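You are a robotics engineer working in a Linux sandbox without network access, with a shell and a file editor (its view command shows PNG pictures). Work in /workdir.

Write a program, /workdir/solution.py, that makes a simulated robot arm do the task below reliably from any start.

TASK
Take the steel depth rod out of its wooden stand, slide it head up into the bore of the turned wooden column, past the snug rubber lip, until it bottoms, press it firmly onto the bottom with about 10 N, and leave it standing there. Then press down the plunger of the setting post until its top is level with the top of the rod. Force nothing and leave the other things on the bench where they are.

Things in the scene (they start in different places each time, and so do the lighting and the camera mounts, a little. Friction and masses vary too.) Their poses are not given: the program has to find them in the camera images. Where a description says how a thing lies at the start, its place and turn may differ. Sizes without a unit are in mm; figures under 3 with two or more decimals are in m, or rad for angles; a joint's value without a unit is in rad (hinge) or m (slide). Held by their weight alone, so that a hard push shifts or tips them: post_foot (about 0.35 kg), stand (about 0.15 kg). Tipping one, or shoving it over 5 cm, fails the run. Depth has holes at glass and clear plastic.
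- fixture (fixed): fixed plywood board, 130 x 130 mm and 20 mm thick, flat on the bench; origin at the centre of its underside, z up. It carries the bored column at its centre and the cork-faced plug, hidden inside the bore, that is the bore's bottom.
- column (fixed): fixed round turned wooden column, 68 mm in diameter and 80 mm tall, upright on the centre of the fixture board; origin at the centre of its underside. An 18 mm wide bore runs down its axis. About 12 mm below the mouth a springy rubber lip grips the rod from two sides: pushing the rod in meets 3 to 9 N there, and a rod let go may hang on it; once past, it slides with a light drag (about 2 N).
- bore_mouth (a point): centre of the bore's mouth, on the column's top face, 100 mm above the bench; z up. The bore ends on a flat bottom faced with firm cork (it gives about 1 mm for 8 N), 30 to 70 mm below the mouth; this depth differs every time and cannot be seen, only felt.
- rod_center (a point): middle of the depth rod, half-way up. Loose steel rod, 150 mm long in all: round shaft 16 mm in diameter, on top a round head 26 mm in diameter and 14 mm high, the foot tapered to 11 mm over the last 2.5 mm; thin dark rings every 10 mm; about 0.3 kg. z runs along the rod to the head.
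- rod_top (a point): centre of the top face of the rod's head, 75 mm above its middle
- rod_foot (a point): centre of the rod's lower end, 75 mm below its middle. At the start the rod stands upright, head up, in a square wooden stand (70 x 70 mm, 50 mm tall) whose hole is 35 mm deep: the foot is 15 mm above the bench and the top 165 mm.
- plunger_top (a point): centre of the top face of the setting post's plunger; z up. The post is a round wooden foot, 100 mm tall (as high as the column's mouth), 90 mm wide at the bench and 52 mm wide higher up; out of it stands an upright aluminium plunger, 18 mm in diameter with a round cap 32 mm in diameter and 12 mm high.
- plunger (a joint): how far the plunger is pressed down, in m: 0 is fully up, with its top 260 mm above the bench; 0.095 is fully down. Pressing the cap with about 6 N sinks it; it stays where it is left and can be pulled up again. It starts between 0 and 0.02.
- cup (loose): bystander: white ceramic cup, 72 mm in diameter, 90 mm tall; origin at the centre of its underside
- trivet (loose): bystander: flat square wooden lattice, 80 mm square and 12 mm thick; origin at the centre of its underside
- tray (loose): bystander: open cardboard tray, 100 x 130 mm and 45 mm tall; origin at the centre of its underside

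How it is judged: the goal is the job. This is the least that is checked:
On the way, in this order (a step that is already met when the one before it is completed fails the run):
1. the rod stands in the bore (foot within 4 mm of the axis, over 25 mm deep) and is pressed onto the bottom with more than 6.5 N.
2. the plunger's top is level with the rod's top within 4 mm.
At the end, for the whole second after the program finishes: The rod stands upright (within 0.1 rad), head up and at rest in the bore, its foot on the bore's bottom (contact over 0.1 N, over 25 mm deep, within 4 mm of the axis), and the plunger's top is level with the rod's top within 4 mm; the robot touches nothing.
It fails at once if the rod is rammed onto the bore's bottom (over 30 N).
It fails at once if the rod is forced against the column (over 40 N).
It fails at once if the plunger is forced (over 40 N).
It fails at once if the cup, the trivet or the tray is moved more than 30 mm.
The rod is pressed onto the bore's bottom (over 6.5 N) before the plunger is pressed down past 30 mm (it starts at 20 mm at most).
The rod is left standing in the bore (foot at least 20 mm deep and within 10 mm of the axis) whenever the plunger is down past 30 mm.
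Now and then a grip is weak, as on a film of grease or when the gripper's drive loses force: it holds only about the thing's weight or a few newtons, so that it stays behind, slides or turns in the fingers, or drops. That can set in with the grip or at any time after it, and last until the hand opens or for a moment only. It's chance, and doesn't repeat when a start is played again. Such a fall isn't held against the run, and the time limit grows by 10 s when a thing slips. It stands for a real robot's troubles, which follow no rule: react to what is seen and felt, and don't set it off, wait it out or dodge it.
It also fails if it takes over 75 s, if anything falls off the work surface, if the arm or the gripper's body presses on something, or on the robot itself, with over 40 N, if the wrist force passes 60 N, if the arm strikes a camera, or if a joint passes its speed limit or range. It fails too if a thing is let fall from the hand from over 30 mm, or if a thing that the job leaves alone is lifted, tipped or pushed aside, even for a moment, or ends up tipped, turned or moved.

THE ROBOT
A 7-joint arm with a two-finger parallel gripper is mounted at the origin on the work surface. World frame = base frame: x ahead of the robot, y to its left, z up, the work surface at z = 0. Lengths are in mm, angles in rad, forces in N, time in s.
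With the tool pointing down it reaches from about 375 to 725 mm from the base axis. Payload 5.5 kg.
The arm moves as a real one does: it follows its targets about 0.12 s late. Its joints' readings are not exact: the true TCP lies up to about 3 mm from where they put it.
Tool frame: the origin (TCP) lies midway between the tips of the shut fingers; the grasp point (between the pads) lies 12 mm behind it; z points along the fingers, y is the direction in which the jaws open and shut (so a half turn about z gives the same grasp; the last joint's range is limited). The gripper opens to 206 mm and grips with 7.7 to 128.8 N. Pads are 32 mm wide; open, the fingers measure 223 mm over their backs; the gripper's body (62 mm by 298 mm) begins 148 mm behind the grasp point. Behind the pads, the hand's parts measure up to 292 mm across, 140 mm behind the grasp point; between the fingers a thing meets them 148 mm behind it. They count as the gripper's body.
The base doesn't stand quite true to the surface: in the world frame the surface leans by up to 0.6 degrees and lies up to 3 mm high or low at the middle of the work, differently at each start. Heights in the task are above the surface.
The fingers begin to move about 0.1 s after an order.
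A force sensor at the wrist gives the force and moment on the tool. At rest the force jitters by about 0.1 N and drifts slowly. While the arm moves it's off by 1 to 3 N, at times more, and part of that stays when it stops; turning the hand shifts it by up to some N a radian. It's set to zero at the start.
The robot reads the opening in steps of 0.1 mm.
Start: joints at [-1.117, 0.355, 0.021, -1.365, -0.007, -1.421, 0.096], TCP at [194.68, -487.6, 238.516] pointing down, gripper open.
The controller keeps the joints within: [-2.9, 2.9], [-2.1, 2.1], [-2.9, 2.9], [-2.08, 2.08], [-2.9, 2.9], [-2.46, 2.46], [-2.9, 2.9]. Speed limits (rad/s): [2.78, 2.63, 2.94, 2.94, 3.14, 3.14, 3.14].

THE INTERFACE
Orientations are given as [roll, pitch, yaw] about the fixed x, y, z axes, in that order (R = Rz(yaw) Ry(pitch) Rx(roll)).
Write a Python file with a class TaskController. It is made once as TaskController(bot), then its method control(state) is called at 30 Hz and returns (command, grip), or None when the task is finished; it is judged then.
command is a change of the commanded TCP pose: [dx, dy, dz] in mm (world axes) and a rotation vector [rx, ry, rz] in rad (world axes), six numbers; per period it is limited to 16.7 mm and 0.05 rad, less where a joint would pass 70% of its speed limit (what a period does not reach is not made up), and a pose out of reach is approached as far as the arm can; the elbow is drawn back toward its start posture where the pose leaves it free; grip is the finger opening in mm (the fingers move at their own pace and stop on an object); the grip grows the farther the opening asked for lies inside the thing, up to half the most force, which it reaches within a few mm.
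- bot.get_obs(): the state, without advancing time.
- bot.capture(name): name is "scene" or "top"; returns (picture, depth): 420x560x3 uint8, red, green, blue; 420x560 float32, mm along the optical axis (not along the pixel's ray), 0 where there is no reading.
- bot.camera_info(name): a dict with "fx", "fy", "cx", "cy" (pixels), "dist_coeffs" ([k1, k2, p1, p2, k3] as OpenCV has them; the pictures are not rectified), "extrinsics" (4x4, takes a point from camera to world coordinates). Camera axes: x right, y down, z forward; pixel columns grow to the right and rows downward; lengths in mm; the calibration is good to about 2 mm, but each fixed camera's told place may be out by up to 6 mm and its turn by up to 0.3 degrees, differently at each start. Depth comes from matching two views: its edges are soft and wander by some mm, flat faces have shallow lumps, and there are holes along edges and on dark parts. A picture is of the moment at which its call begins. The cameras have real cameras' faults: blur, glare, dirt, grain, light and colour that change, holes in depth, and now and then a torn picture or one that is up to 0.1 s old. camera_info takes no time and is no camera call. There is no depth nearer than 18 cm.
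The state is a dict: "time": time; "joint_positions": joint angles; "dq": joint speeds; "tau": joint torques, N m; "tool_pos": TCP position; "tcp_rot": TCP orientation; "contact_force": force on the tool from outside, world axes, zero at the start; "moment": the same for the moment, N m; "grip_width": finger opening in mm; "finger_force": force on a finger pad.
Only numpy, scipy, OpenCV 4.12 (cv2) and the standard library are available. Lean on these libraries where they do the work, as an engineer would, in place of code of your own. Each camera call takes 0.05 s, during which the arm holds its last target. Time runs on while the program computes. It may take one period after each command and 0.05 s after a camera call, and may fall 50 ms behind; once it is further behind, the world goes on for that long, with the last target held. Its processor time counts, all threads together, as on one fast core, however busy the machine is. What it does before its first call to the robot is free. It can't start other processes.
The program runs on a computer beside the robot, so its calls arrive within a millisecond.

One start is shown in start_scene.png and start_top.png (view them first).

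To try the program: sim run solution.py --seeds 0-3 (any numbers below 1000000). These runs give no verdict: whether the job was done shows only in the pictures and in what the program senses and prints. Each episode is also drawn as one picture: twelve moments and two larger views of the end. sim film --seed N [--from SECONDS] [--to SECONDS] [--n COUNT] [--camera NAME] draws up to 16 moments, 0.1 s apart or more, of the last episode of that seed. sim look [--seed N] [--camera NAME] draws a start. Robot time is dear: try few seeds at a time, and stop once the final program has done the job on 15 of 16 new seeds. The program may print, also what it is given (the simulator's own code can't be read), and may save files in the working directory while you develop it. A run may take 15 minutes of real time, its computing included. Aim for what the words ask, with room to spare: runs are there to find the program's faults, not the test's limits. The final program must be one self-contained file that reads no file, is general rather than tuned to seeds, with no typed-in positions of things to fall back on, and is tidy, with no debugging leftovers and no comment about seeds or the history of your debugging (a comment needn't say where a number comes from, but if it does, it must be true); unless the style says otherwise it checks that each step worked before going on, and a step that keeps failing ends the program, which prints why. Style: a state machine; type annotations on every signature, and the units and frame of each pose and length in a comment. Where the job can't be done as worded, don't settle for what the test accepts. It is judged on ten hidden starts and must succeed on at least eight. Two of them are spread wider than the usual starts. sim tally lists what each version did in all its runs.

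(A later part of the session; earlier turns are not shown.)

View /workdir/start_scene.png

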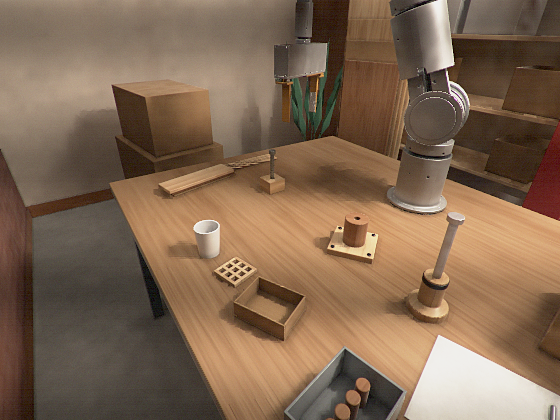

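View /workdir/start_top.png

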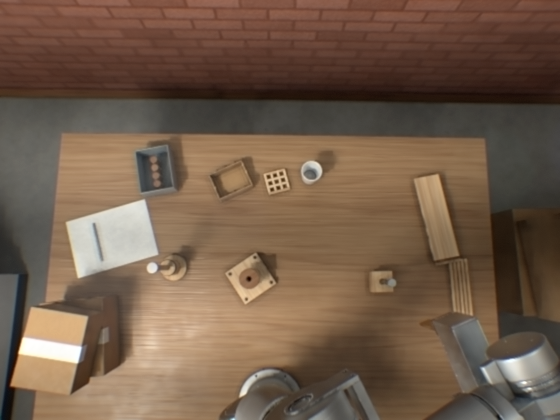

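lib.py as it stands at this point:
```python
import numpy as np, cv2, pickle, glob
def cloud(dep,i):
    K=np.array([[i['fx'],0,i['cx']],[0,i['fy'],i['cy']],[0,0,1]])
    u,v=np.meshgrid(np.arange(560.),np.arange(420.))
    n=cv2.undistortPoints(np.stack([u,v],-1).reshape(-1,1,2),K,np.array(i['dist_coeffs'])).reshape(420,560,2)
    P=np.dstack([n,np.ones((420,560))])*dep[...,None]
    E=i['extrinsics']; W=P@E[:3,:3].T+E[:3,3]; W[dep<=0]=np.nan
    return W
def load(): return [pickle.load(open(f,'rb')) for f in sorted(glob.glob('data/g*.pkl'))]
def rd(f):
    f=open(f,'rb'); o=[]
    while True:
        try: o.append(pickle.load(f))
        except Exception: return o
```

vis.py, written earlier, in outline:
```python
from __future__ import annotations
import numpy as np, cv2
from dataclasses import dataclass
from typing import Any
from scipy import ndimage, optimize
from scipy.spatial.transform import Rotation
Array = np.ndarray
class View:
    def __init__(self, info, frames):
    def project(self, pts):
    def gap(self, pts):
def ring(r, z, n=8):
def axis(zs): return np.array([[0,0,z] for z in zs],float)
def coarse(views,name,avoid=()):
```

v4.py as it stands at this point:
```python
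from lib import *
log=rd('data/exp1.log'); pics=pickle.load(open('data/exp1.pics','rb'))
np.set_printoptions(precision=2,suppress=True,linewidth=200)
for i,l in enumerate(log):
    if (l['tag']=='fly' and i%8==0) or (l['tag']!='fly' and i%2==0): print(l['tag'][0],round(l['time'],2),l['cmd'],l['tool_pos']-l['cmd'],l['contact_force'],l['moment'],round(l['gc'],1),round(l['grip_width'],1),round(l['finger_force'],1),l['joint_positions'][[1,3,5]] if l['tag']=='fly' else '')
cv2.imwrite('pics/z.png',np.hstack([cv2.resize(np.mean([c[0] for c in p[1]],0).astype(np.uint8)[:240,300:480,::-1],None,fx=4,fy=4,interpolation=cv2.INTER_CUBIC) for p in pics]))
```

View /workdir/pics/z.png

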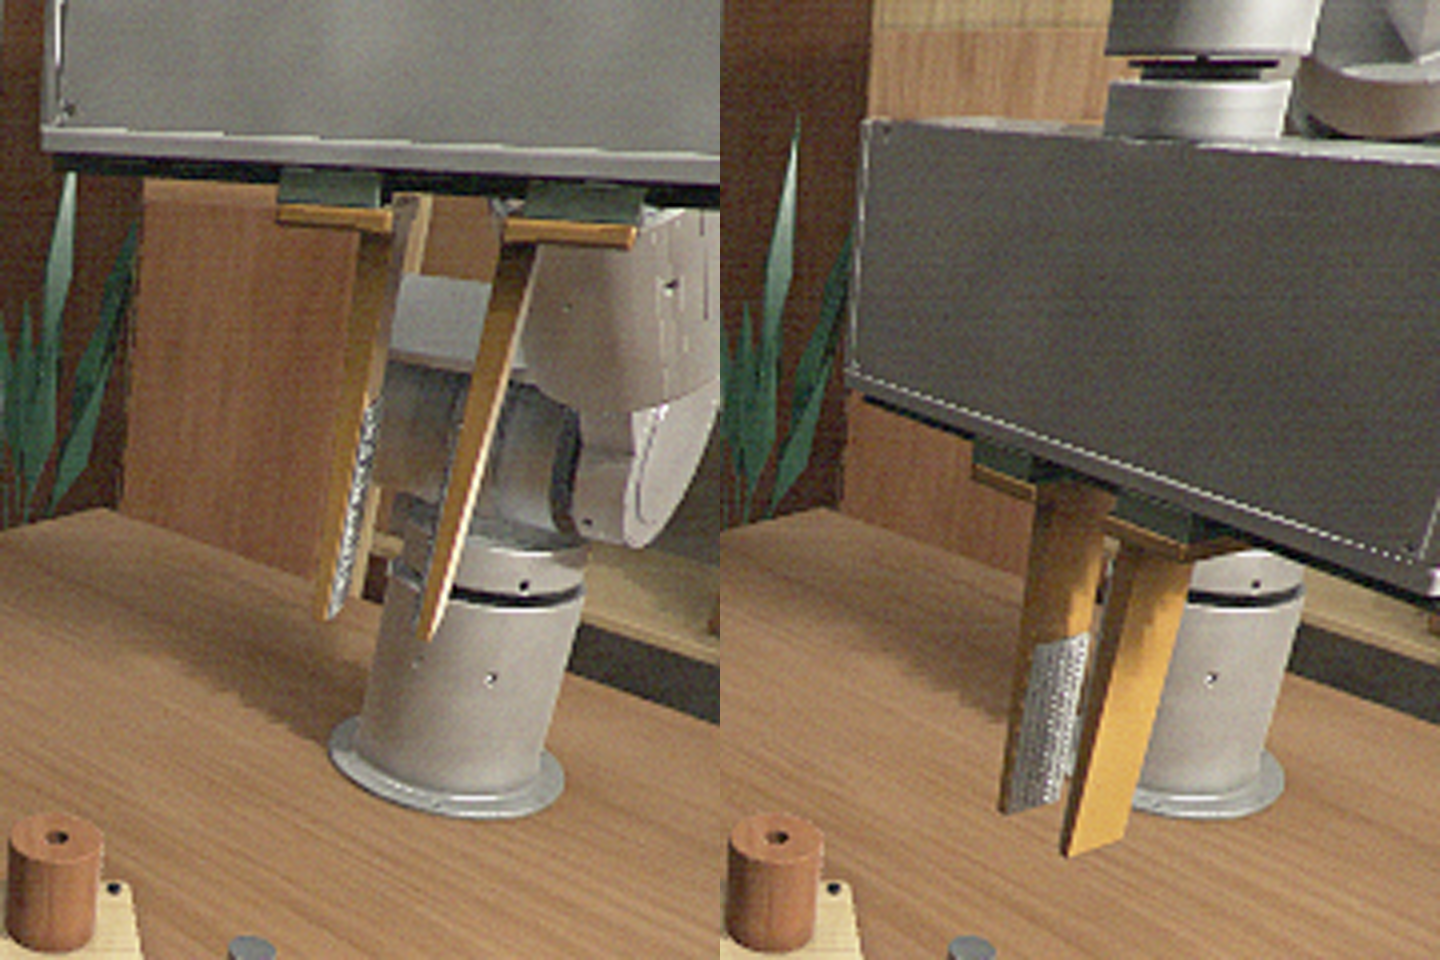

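```bash
cd /workdir; cat > v5.py <<'E'
from lib import *
from scipy.optimize import least_squares
log=rd('data/exp1.log')
Q=np.array([l['joint_positions'] for l in log]);P=np.array([l['tool_pos'] for l in log])
print(Q[::25].round(2))
from scipy.spatial.transform import Rotation as Ro
def fk(q,x):
    R=Ro.identity(len(q)); p=np.zeros((len(q),3))
    for j,(ax,sg) in enumerate(zip('zyzyzyz',[1,1,1,-1,1,-1,1])):
        R=R*Ro.from_euler(ax,sg*q[:,j]); p+=R.apply(x[3*j:3*j+3])
    return p
r=least_squares(lambda x:np.r_[(fk(Q,x)-P).ravel(),1e-3*x],np.zeros(21)); print(r.x.reshape(7,3).round(1),np.abs(r.fun[:-21]).max())
E
python3 v5.py
cat >> vis.py <<'E'

def circle(r,z,n=24):
    a=ring(r,z,n); return a, a+ring(1,0,n)
def flanks(view,xy,r,zs):
    d=np.r_[xy-view.eye[:2],0]; s=np.array([-d[1],d[0],0])/np.linalg.norm(d)
    a=axis(zs); return np.vstack([a+r*s,a-r*s]), np.vstack([a+(r+1)*s,a-(r+1)*s])
def edge_score(view,C,inner,outer):
    c=C.mean(0)
    n=view.project(c+outer)[0]-view.project(c+inner)[0]; n/=np.linalg.norm(n,axis=-1,keepdims=True)
    px=view.project(C[:,None]+inner)[0]
    def s(p): return cv2.remap(view.colour,p.astype(np.float32),None,cv2.INTER_CUBIC)
    d=np.linalg.norm(s(px+.8*n)-s(px-.8*n),axis=-1)
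    return np.sqrt(d).mean(1)
def outline(view,name,xy,top=None):
    steep=np.linalg.norm(view.eye[:2]-xy)<.6*view.eye[2]
    if name=='column':
        parts=[circle(9,100),circle(34,100,32)]
        if not steep: parts.append(flanks(view,xy,34,np.linspace(25,95,8)))
    elif name=='rod':
        parts=[circle(13,165)]
        if not steep: parts.append(flanks(view,xy,8,np.linspace(60,135,16)))
    else:
        parts=[circle(16,top)]
        if not steep: parts.append(flanks(view,xy,9,np.linspace(110,215,16)))
        else: parts.append(circle(45,15))
    return np.vstack([p[0] for p in parts]),np.vstack([p[1] for p in parts])
E
cat > v6.py <<'E'
from lib import *
from vis import *
np.set_printoptions(precision=1,suppress=True)
rows=[]
for d in load():
    V=[View(d[n+'_i'],d[n]) for n in('scene','top')]
    av=[];R={};row=[]
    for n in SH:
        b,s,s2,o=coarse(V,n,av); av.append(b); R[n]=[]
        for v,(p,q) in zip(V,o):
            G=np.mgrid[-9:9.1:.5,-9:9.1:.5].reshape(2,-1).T+p
            best=None
            for top in (np.arange(238,263,2.) if n=='post' else [0]):
                i,ou=outline(v,n,p,top); sc=edge_score(v,np.c_[G,np.zeros(len(G))],i,ou)
                if best is None or sc.max()>best[0].max(): best=sc,top,i
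            sc,top,i=best; f=G[sc.argmax()]; R[n].append(f)
            print(n,f,f-p,top,end=' | ')
            px=v.project(np.r_[f,0]+i)[0]; c=np.round((px.max(0)+px.min(0))/2).astype(int); h=40 if v is V[0] else 20; k=280/(2*h)
            im=cv2.resize(v.colour[c[1]-h:c[1]+h,c[0]-h:c[0]+h,::-1].astype(np.uint8),(280,280),interpolation=cv2.INTER_CUBIC)
            for u in (px-c+h+.5)*k-.5: cv2.circle(im,tuple(np.round(u).astype(int)),1,(0,255,0),-1)
            row.append(im)
        print()
    for n in('rod','post'):
        e=(R[n][0]-R['column'][0])-(R[n][1]-R['column'][1]); u=R[n][0]-V[0].eye[:2]; u/=np.linalg.norm(u)
        print('   ',n,'range %.1f lateral %.1f'%(e@u,e@[-u[1],u[0]]))
    rows.append(np.hstack(row))
cv2.imwrite('pics/z.png',np.vstack(rows))
E
python3 v6.py
```

View /workdir/pics/z.png

```text
[[-1.12  0.36  0.02 -1.37 -0.01 -1.42  0.1 ]
 [-1.07  0.34  0.11 -1.09 -0.04 -1.7   0.14]
 [-0.71  0.18  0.24 -1.32 -0.04 -1.66  0.11]
 [-0.3   0.3   0.44 -1.17 -0.13 -1.7   0.11]
 [-0.04  0.39  0.48 -0.97 -0.19 -1.82  0.2 ]
 [ 0.21  0.73  1.37 -0.37 -1.03 -2.28  0.26]
 [ 0.13  0.8   1.81 -0.42 -1.4  -2.37  0.28]
 [ 0.09  0.69  1.34 -0.61 -0.85 -2.17  0.49]
 [ 0.13  0.61  0.86 -0.87 -0.47 -1.84  0.89]
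 [ 0.22  0.62  0.67 -0.83 -0.38 -1.8   0.88]
 [ 0.24  0.57  0.51 -0.91 -0.27 -1.74  0.78]
 [ 0.07  0.34  0.29 -1.23 -0.1  -1.59  0.39]
 [-0.03  0.27  0.18 -1.31 -0.05 -1.56  0.15]
 [ 0.03  0.31  0.1  -1.52 -0.03 -1.3   0.13]
 [ 0.07  0.4   0.05 -1.67 -0.02 -1.08  0.12]
 [ 0.09  0.41  0.02 -1.66 -0.01 -1.07  0.11]
 [ 0.1   0.42  0.   -1.66 -0.   -1.07  0.11]
 [ 0.11  0.42 -0.01 -1.66  0.   -1.06  0.1 ]
 [ 0.12  0.43 -0.02 -1.66  0.01 -1.06  0.1 ]
 [ 0.12  0.42 -0.03 -1.64  0.01 -1.08  0.09]
 [ 0.13  0.42 -0.03 -1.64  0.01 -1.09  0.09]
 [ 0.13  0.45 -0.04 -1.67  0.02 -1.03  0.09]
 [ 0.13  0.45 -0.04 -1.68  0.02 -1.01  0.09]
 [ 0.14  0.45 -0.04 -1.68  0.02 -1.01  0.08]
 [ 0.14  0.45 -0.05 -1.68  0.02 -1.01  0.08]
 [ 0.14  0.45 -0.05 -1.67  0.02 -1.01  0.08]
 [ 0.14  0.41 -0.05 -1.61  0.02 -1.13  0.09]]
[[ -0.   49.9 332.9]
 [  0.   49.9 229.1]
 [ -0.  -41.3 229.1]
 [  0.  -41.3 182.7]
 [ -0.  -31.9 182.7]
 [ -0.  -31.9 234.6]
 [ -0.   -0.  234.6]] 0.0009406695485836281
post [ 583.3 -147.7] [4.5 7. ] 244.0 | post [ 586.9 -158.7] [ 2.5 -6. ] 250.0 | 
rod [638.7 226.7] [-2.5 -3. ] 0 | rod [646.  221.8] [1.  1.5] 0 | 
column [525.   64.2] [-6. -4.] 0 | column [535.6  62.6] [-1.  -0.5] 0 | 
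    rod range -4.7 lateral -0.4
    post range -11.7 lateral 0.6
post [ 533.2 -161.1] [6.5 6.5] 244.0 | post [ 520.8 -182.2] [ 2.5 -7.5] 242.0 | 
rod [481.1 348.3] [-4.5 -2. ] 0 | rod [475.7 342.1] [1. 2.] 0 | 
column [529.   59.1] [-4.5 -3. ] 0 | column [524.9  48.9] [-1.  3.] 0 | 
    rod range 0.2 lateral 4.2
    post range -13.7 lateral 0.2
post [ 548.  -188.3] [ 0.  -2.5] 258.0 | post [ 552.2 -191.4] [ 1.  -7.5] 260.0 | 
rod [570.2 234.1] [-3.5 -3.5] 0 | rod [575.8 236.8] [6.5 8.5] 0 | 
column [502.2   6. ] [-6. -5.] 0 | column [508.2   3.1] [-0.5  1.5] 0 | 
    rod range 3.0 lateral 4.8
    post range -1.1 lateral 1.5
post [656.3 249.7] [-7.5 -5. ] 250.0 | post [653.1 262.8] [6.  3.5] 250.0 | 
rod [ 467.5 -310. ] [5.5 9. ] 0 | rod [ 449.1 -318.3] [-3.5 -2. ] 0 | 
column [621.8  67.2] [-5.  -6.5] 0 | column [613.3  73.4] [1. 1.] 0 | 
    rod range -17.5 lateral 0.1
    post range 8.4 lateral 2.2
post [ 682.1 -216.6] [1.5 5.5] 258.0 | post [ 671.7 -229.4] [ 4.  -5.5] 248.0 | 
rod [519.5 328.9] [-4.5 -1.5] 0 | rod [512.5 326.5] [-1.5  2. ] 0 | 
column [644.9  32.3] [-3.5 -6.5] 0 | column [638.2  30.1] [2.  0.5] 0 | 
    rod range -0.4 lateral -0.1
    post range -11.1 lateral -1.2
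post [644.3 224.1] [0.5 1. ] 248.0 | post [633.1 214.9] [7.  6.5] 242.0 | 
rod [ 530.  -276.3] [ 1. -1.] 0 | rod [ 525.5 -277. ] [ 0.5 -3.5] 0 | 
column [646.8 -71.6] [-5.  -5.5] 0 | column [644.2 -73.8] [ 2.5 -2. ] 0 | 
    rod range 0.3 lateral 2.4
    post range -11.1 lateral 0.4
```

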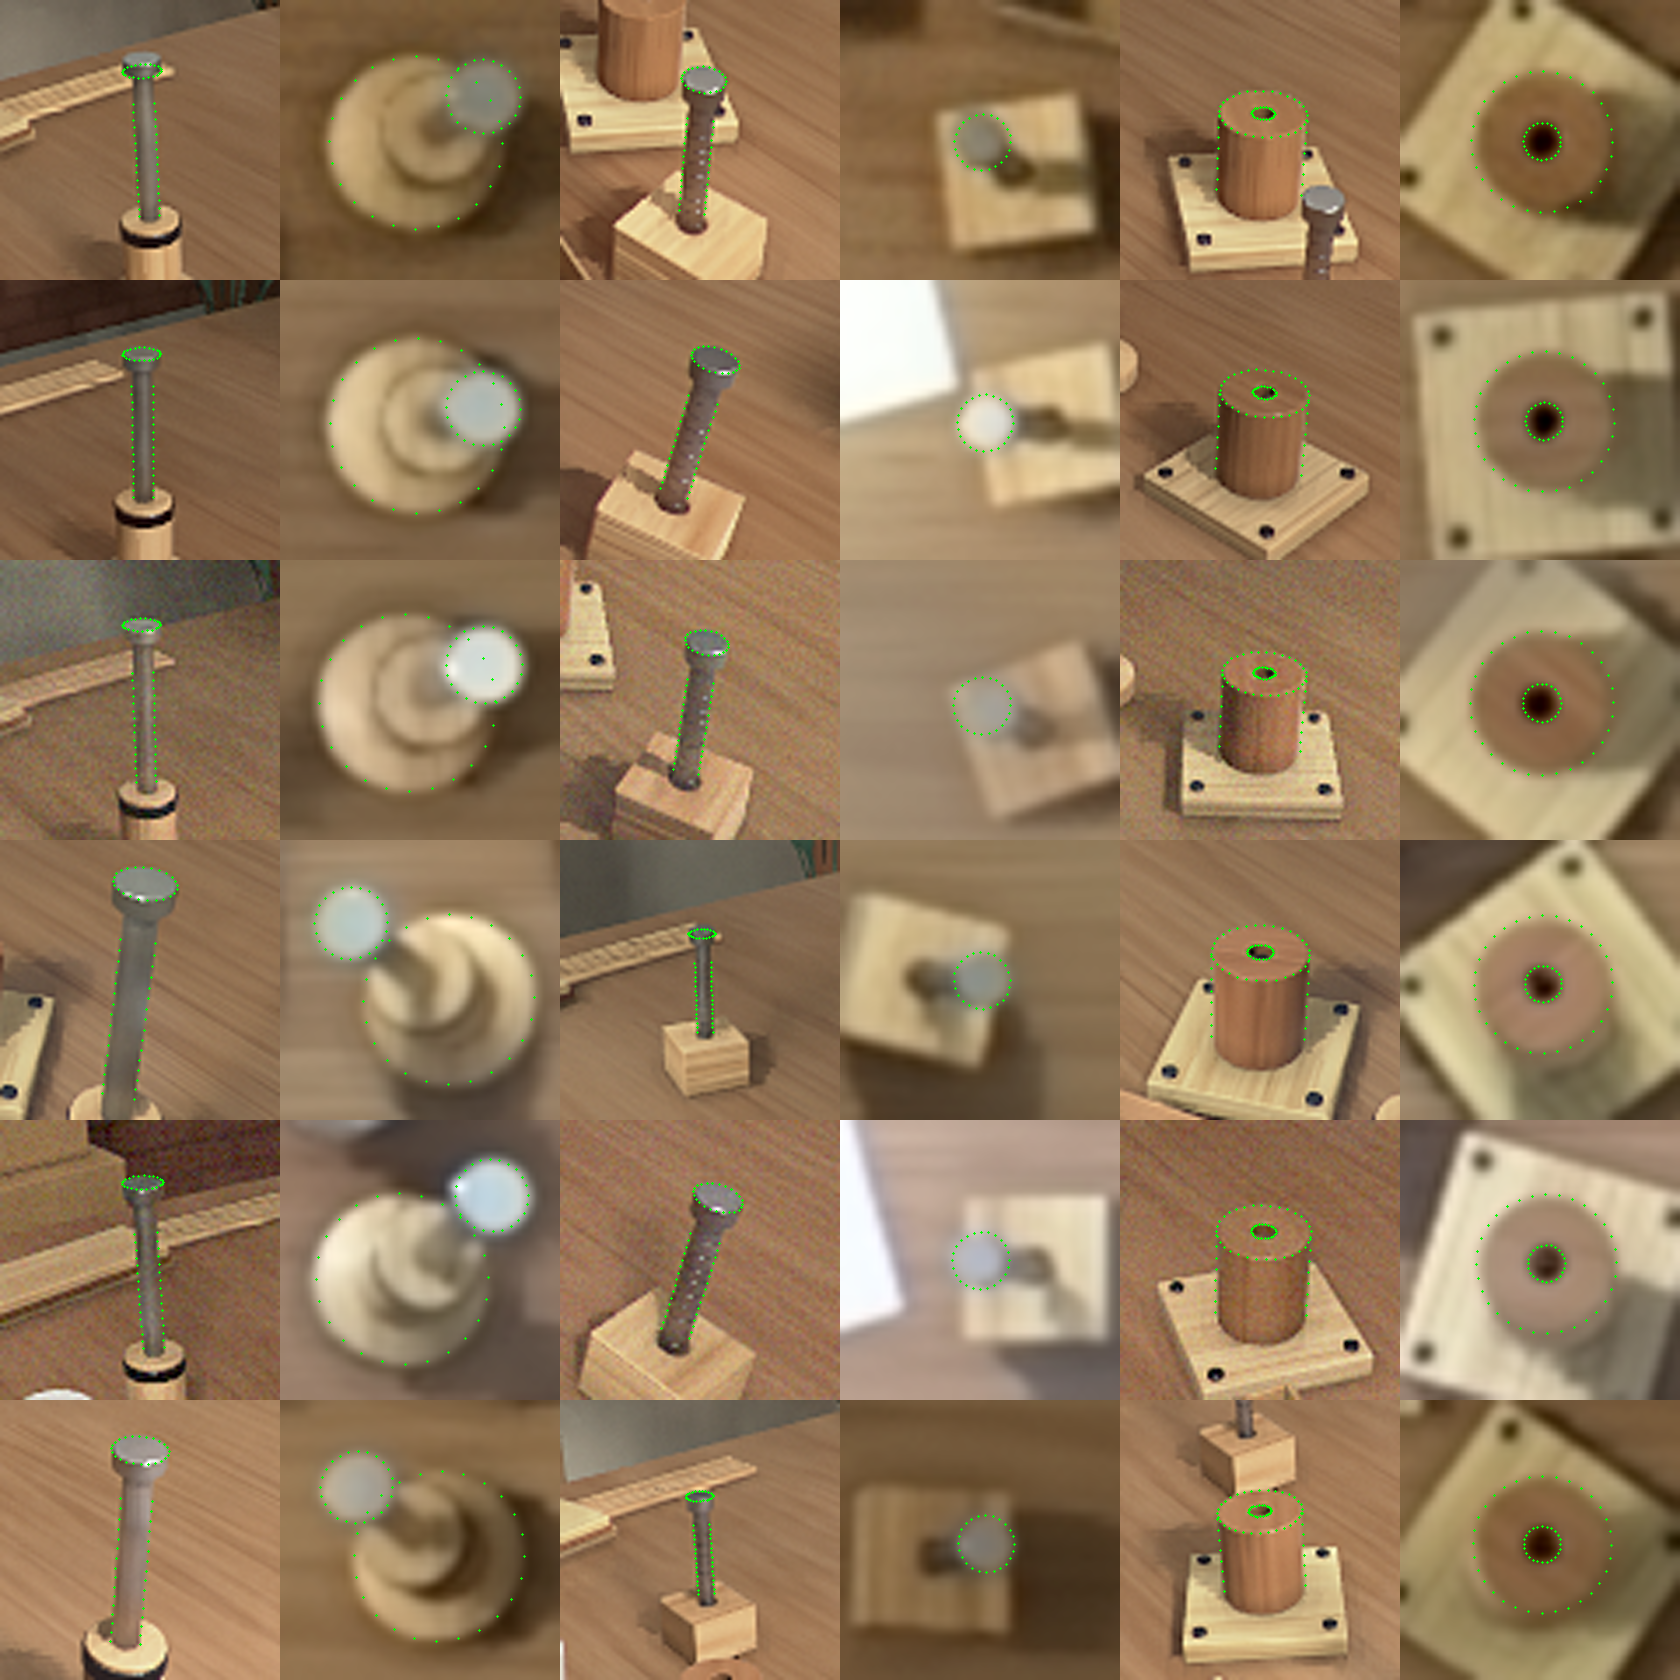

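```bash
cd /workdir; cat > v7.py <<'E'
from lib import *
from vis import *
np.set_printoptions(precision=1,suppress=True)
def sc2(view,img,C,inner,outer,w=1.0):
    c=C.mean(0)
    n=view.project(c+outer)[0]-view.project(c+inner)[0]; n/=np.linalg.norm(n,axis=-1,keepdims=True)
    px=view.project(C[:,None]+inner)[0]
    s=lambda p: cv2.remap(img,p.astype(np.float32),None,cv2.INTER_CUBIC)
    return (s(px-w*n)-s(px+w*n)).mean(1)
rows=[]
for d in load():
    V=[View(d[n+'_i'],d[n]) for n in('scene','top')]
    av=[];R={};row=[]
    for n in SH:
        b,s,s2,o=coarse(V,n,av); av.append(b); R[n]=[]
        for v,(p,q) in zip(V,o):
            G=np.mgrid[-12:12.1:.5,-12:12.1:.5].reshape(2,-1).T+p; C=np.c_[G,np.zeros(len(G))]
            st=np.log((v.colour[...,2]+10)/(v.colour[...,0]+10))
            if n=='column': i,ou=outline(v,n,p); sc=edge_score(v,C,i,ou)
            elif v is V[1]:
                i,ou=circle(13,161) if n=='rod' else circle(16,247); sc=sc2(v,st,C,i,ou)
            else:
                i,ou=flanks(v,p,8,np.linspace(70,140,24)) if n=='rod' else flanks(v,p,9,np.linspace(115,215,24)); sc=edge_score(v,C,i,ou)
            f=G[sc.argmax()]; R[n].append(f)
            if n=='rod':
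                px=v.project(np.r_[f,0]+i)[0]; c=np.round((px.max(0)+px.min(0))/2).astype(int); h=40 if v is V[0] else 14; k=280/(2*h)
                im=cv2.resize(np.clip((st[c[1]-h:c[1]+h,c[0]-h:c[0]+h]+.9)*250,0,255).astype(np.uint8),(280,280),interpolation=cv2.INTER_CUBIC); im=np.dstack([im]*3)
                for u in (px-c+h+.5)*k-.5: cv2.circle(im,tuple(np.round(u).astype(int)),1,(0,255,0),-1)
                row.append(im)
    for n in('rod','post'):
        e=(R[n][0]-R['column'][0])-(R[n][1]-R['column'][1]); u=R[n][0]-V[0].eye[:2]; u/=np.linalg.norm(u)
        print('   ',n,R[n][1],'lateral %.1f'%(e@[-u[1],u[0]]),end='')
    print()
    rows.append(np.vstack(row))
cv2.imwrite('pics/z.png',np.hstack(rows))
E
python3 v7.py
```

View /workdir/pics/z.png

```text
    rod [650.5 231.8] lateral 4.2    post [ 586.9 -160.2] lateral -0.1
    rod [475.7 341.1] lateral 3.2    post [ 521.3 -182.7] lateral -0.5
    rod [574.8 233.3] lateral 2.4    post [ 553.2 -195.9] lateral -1.2
    rod [ 447.1 -318.8] lateral 1.4    post [653.6 262.3] lateral 1.4
    rod [513.5 328.5] lateral 1.3    post [ 673.7 -224.4] lateral -1.0
    rod [ 525.5 -278.5] lateral 1.3    post [632.6 213.4] lateral -0.3
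```

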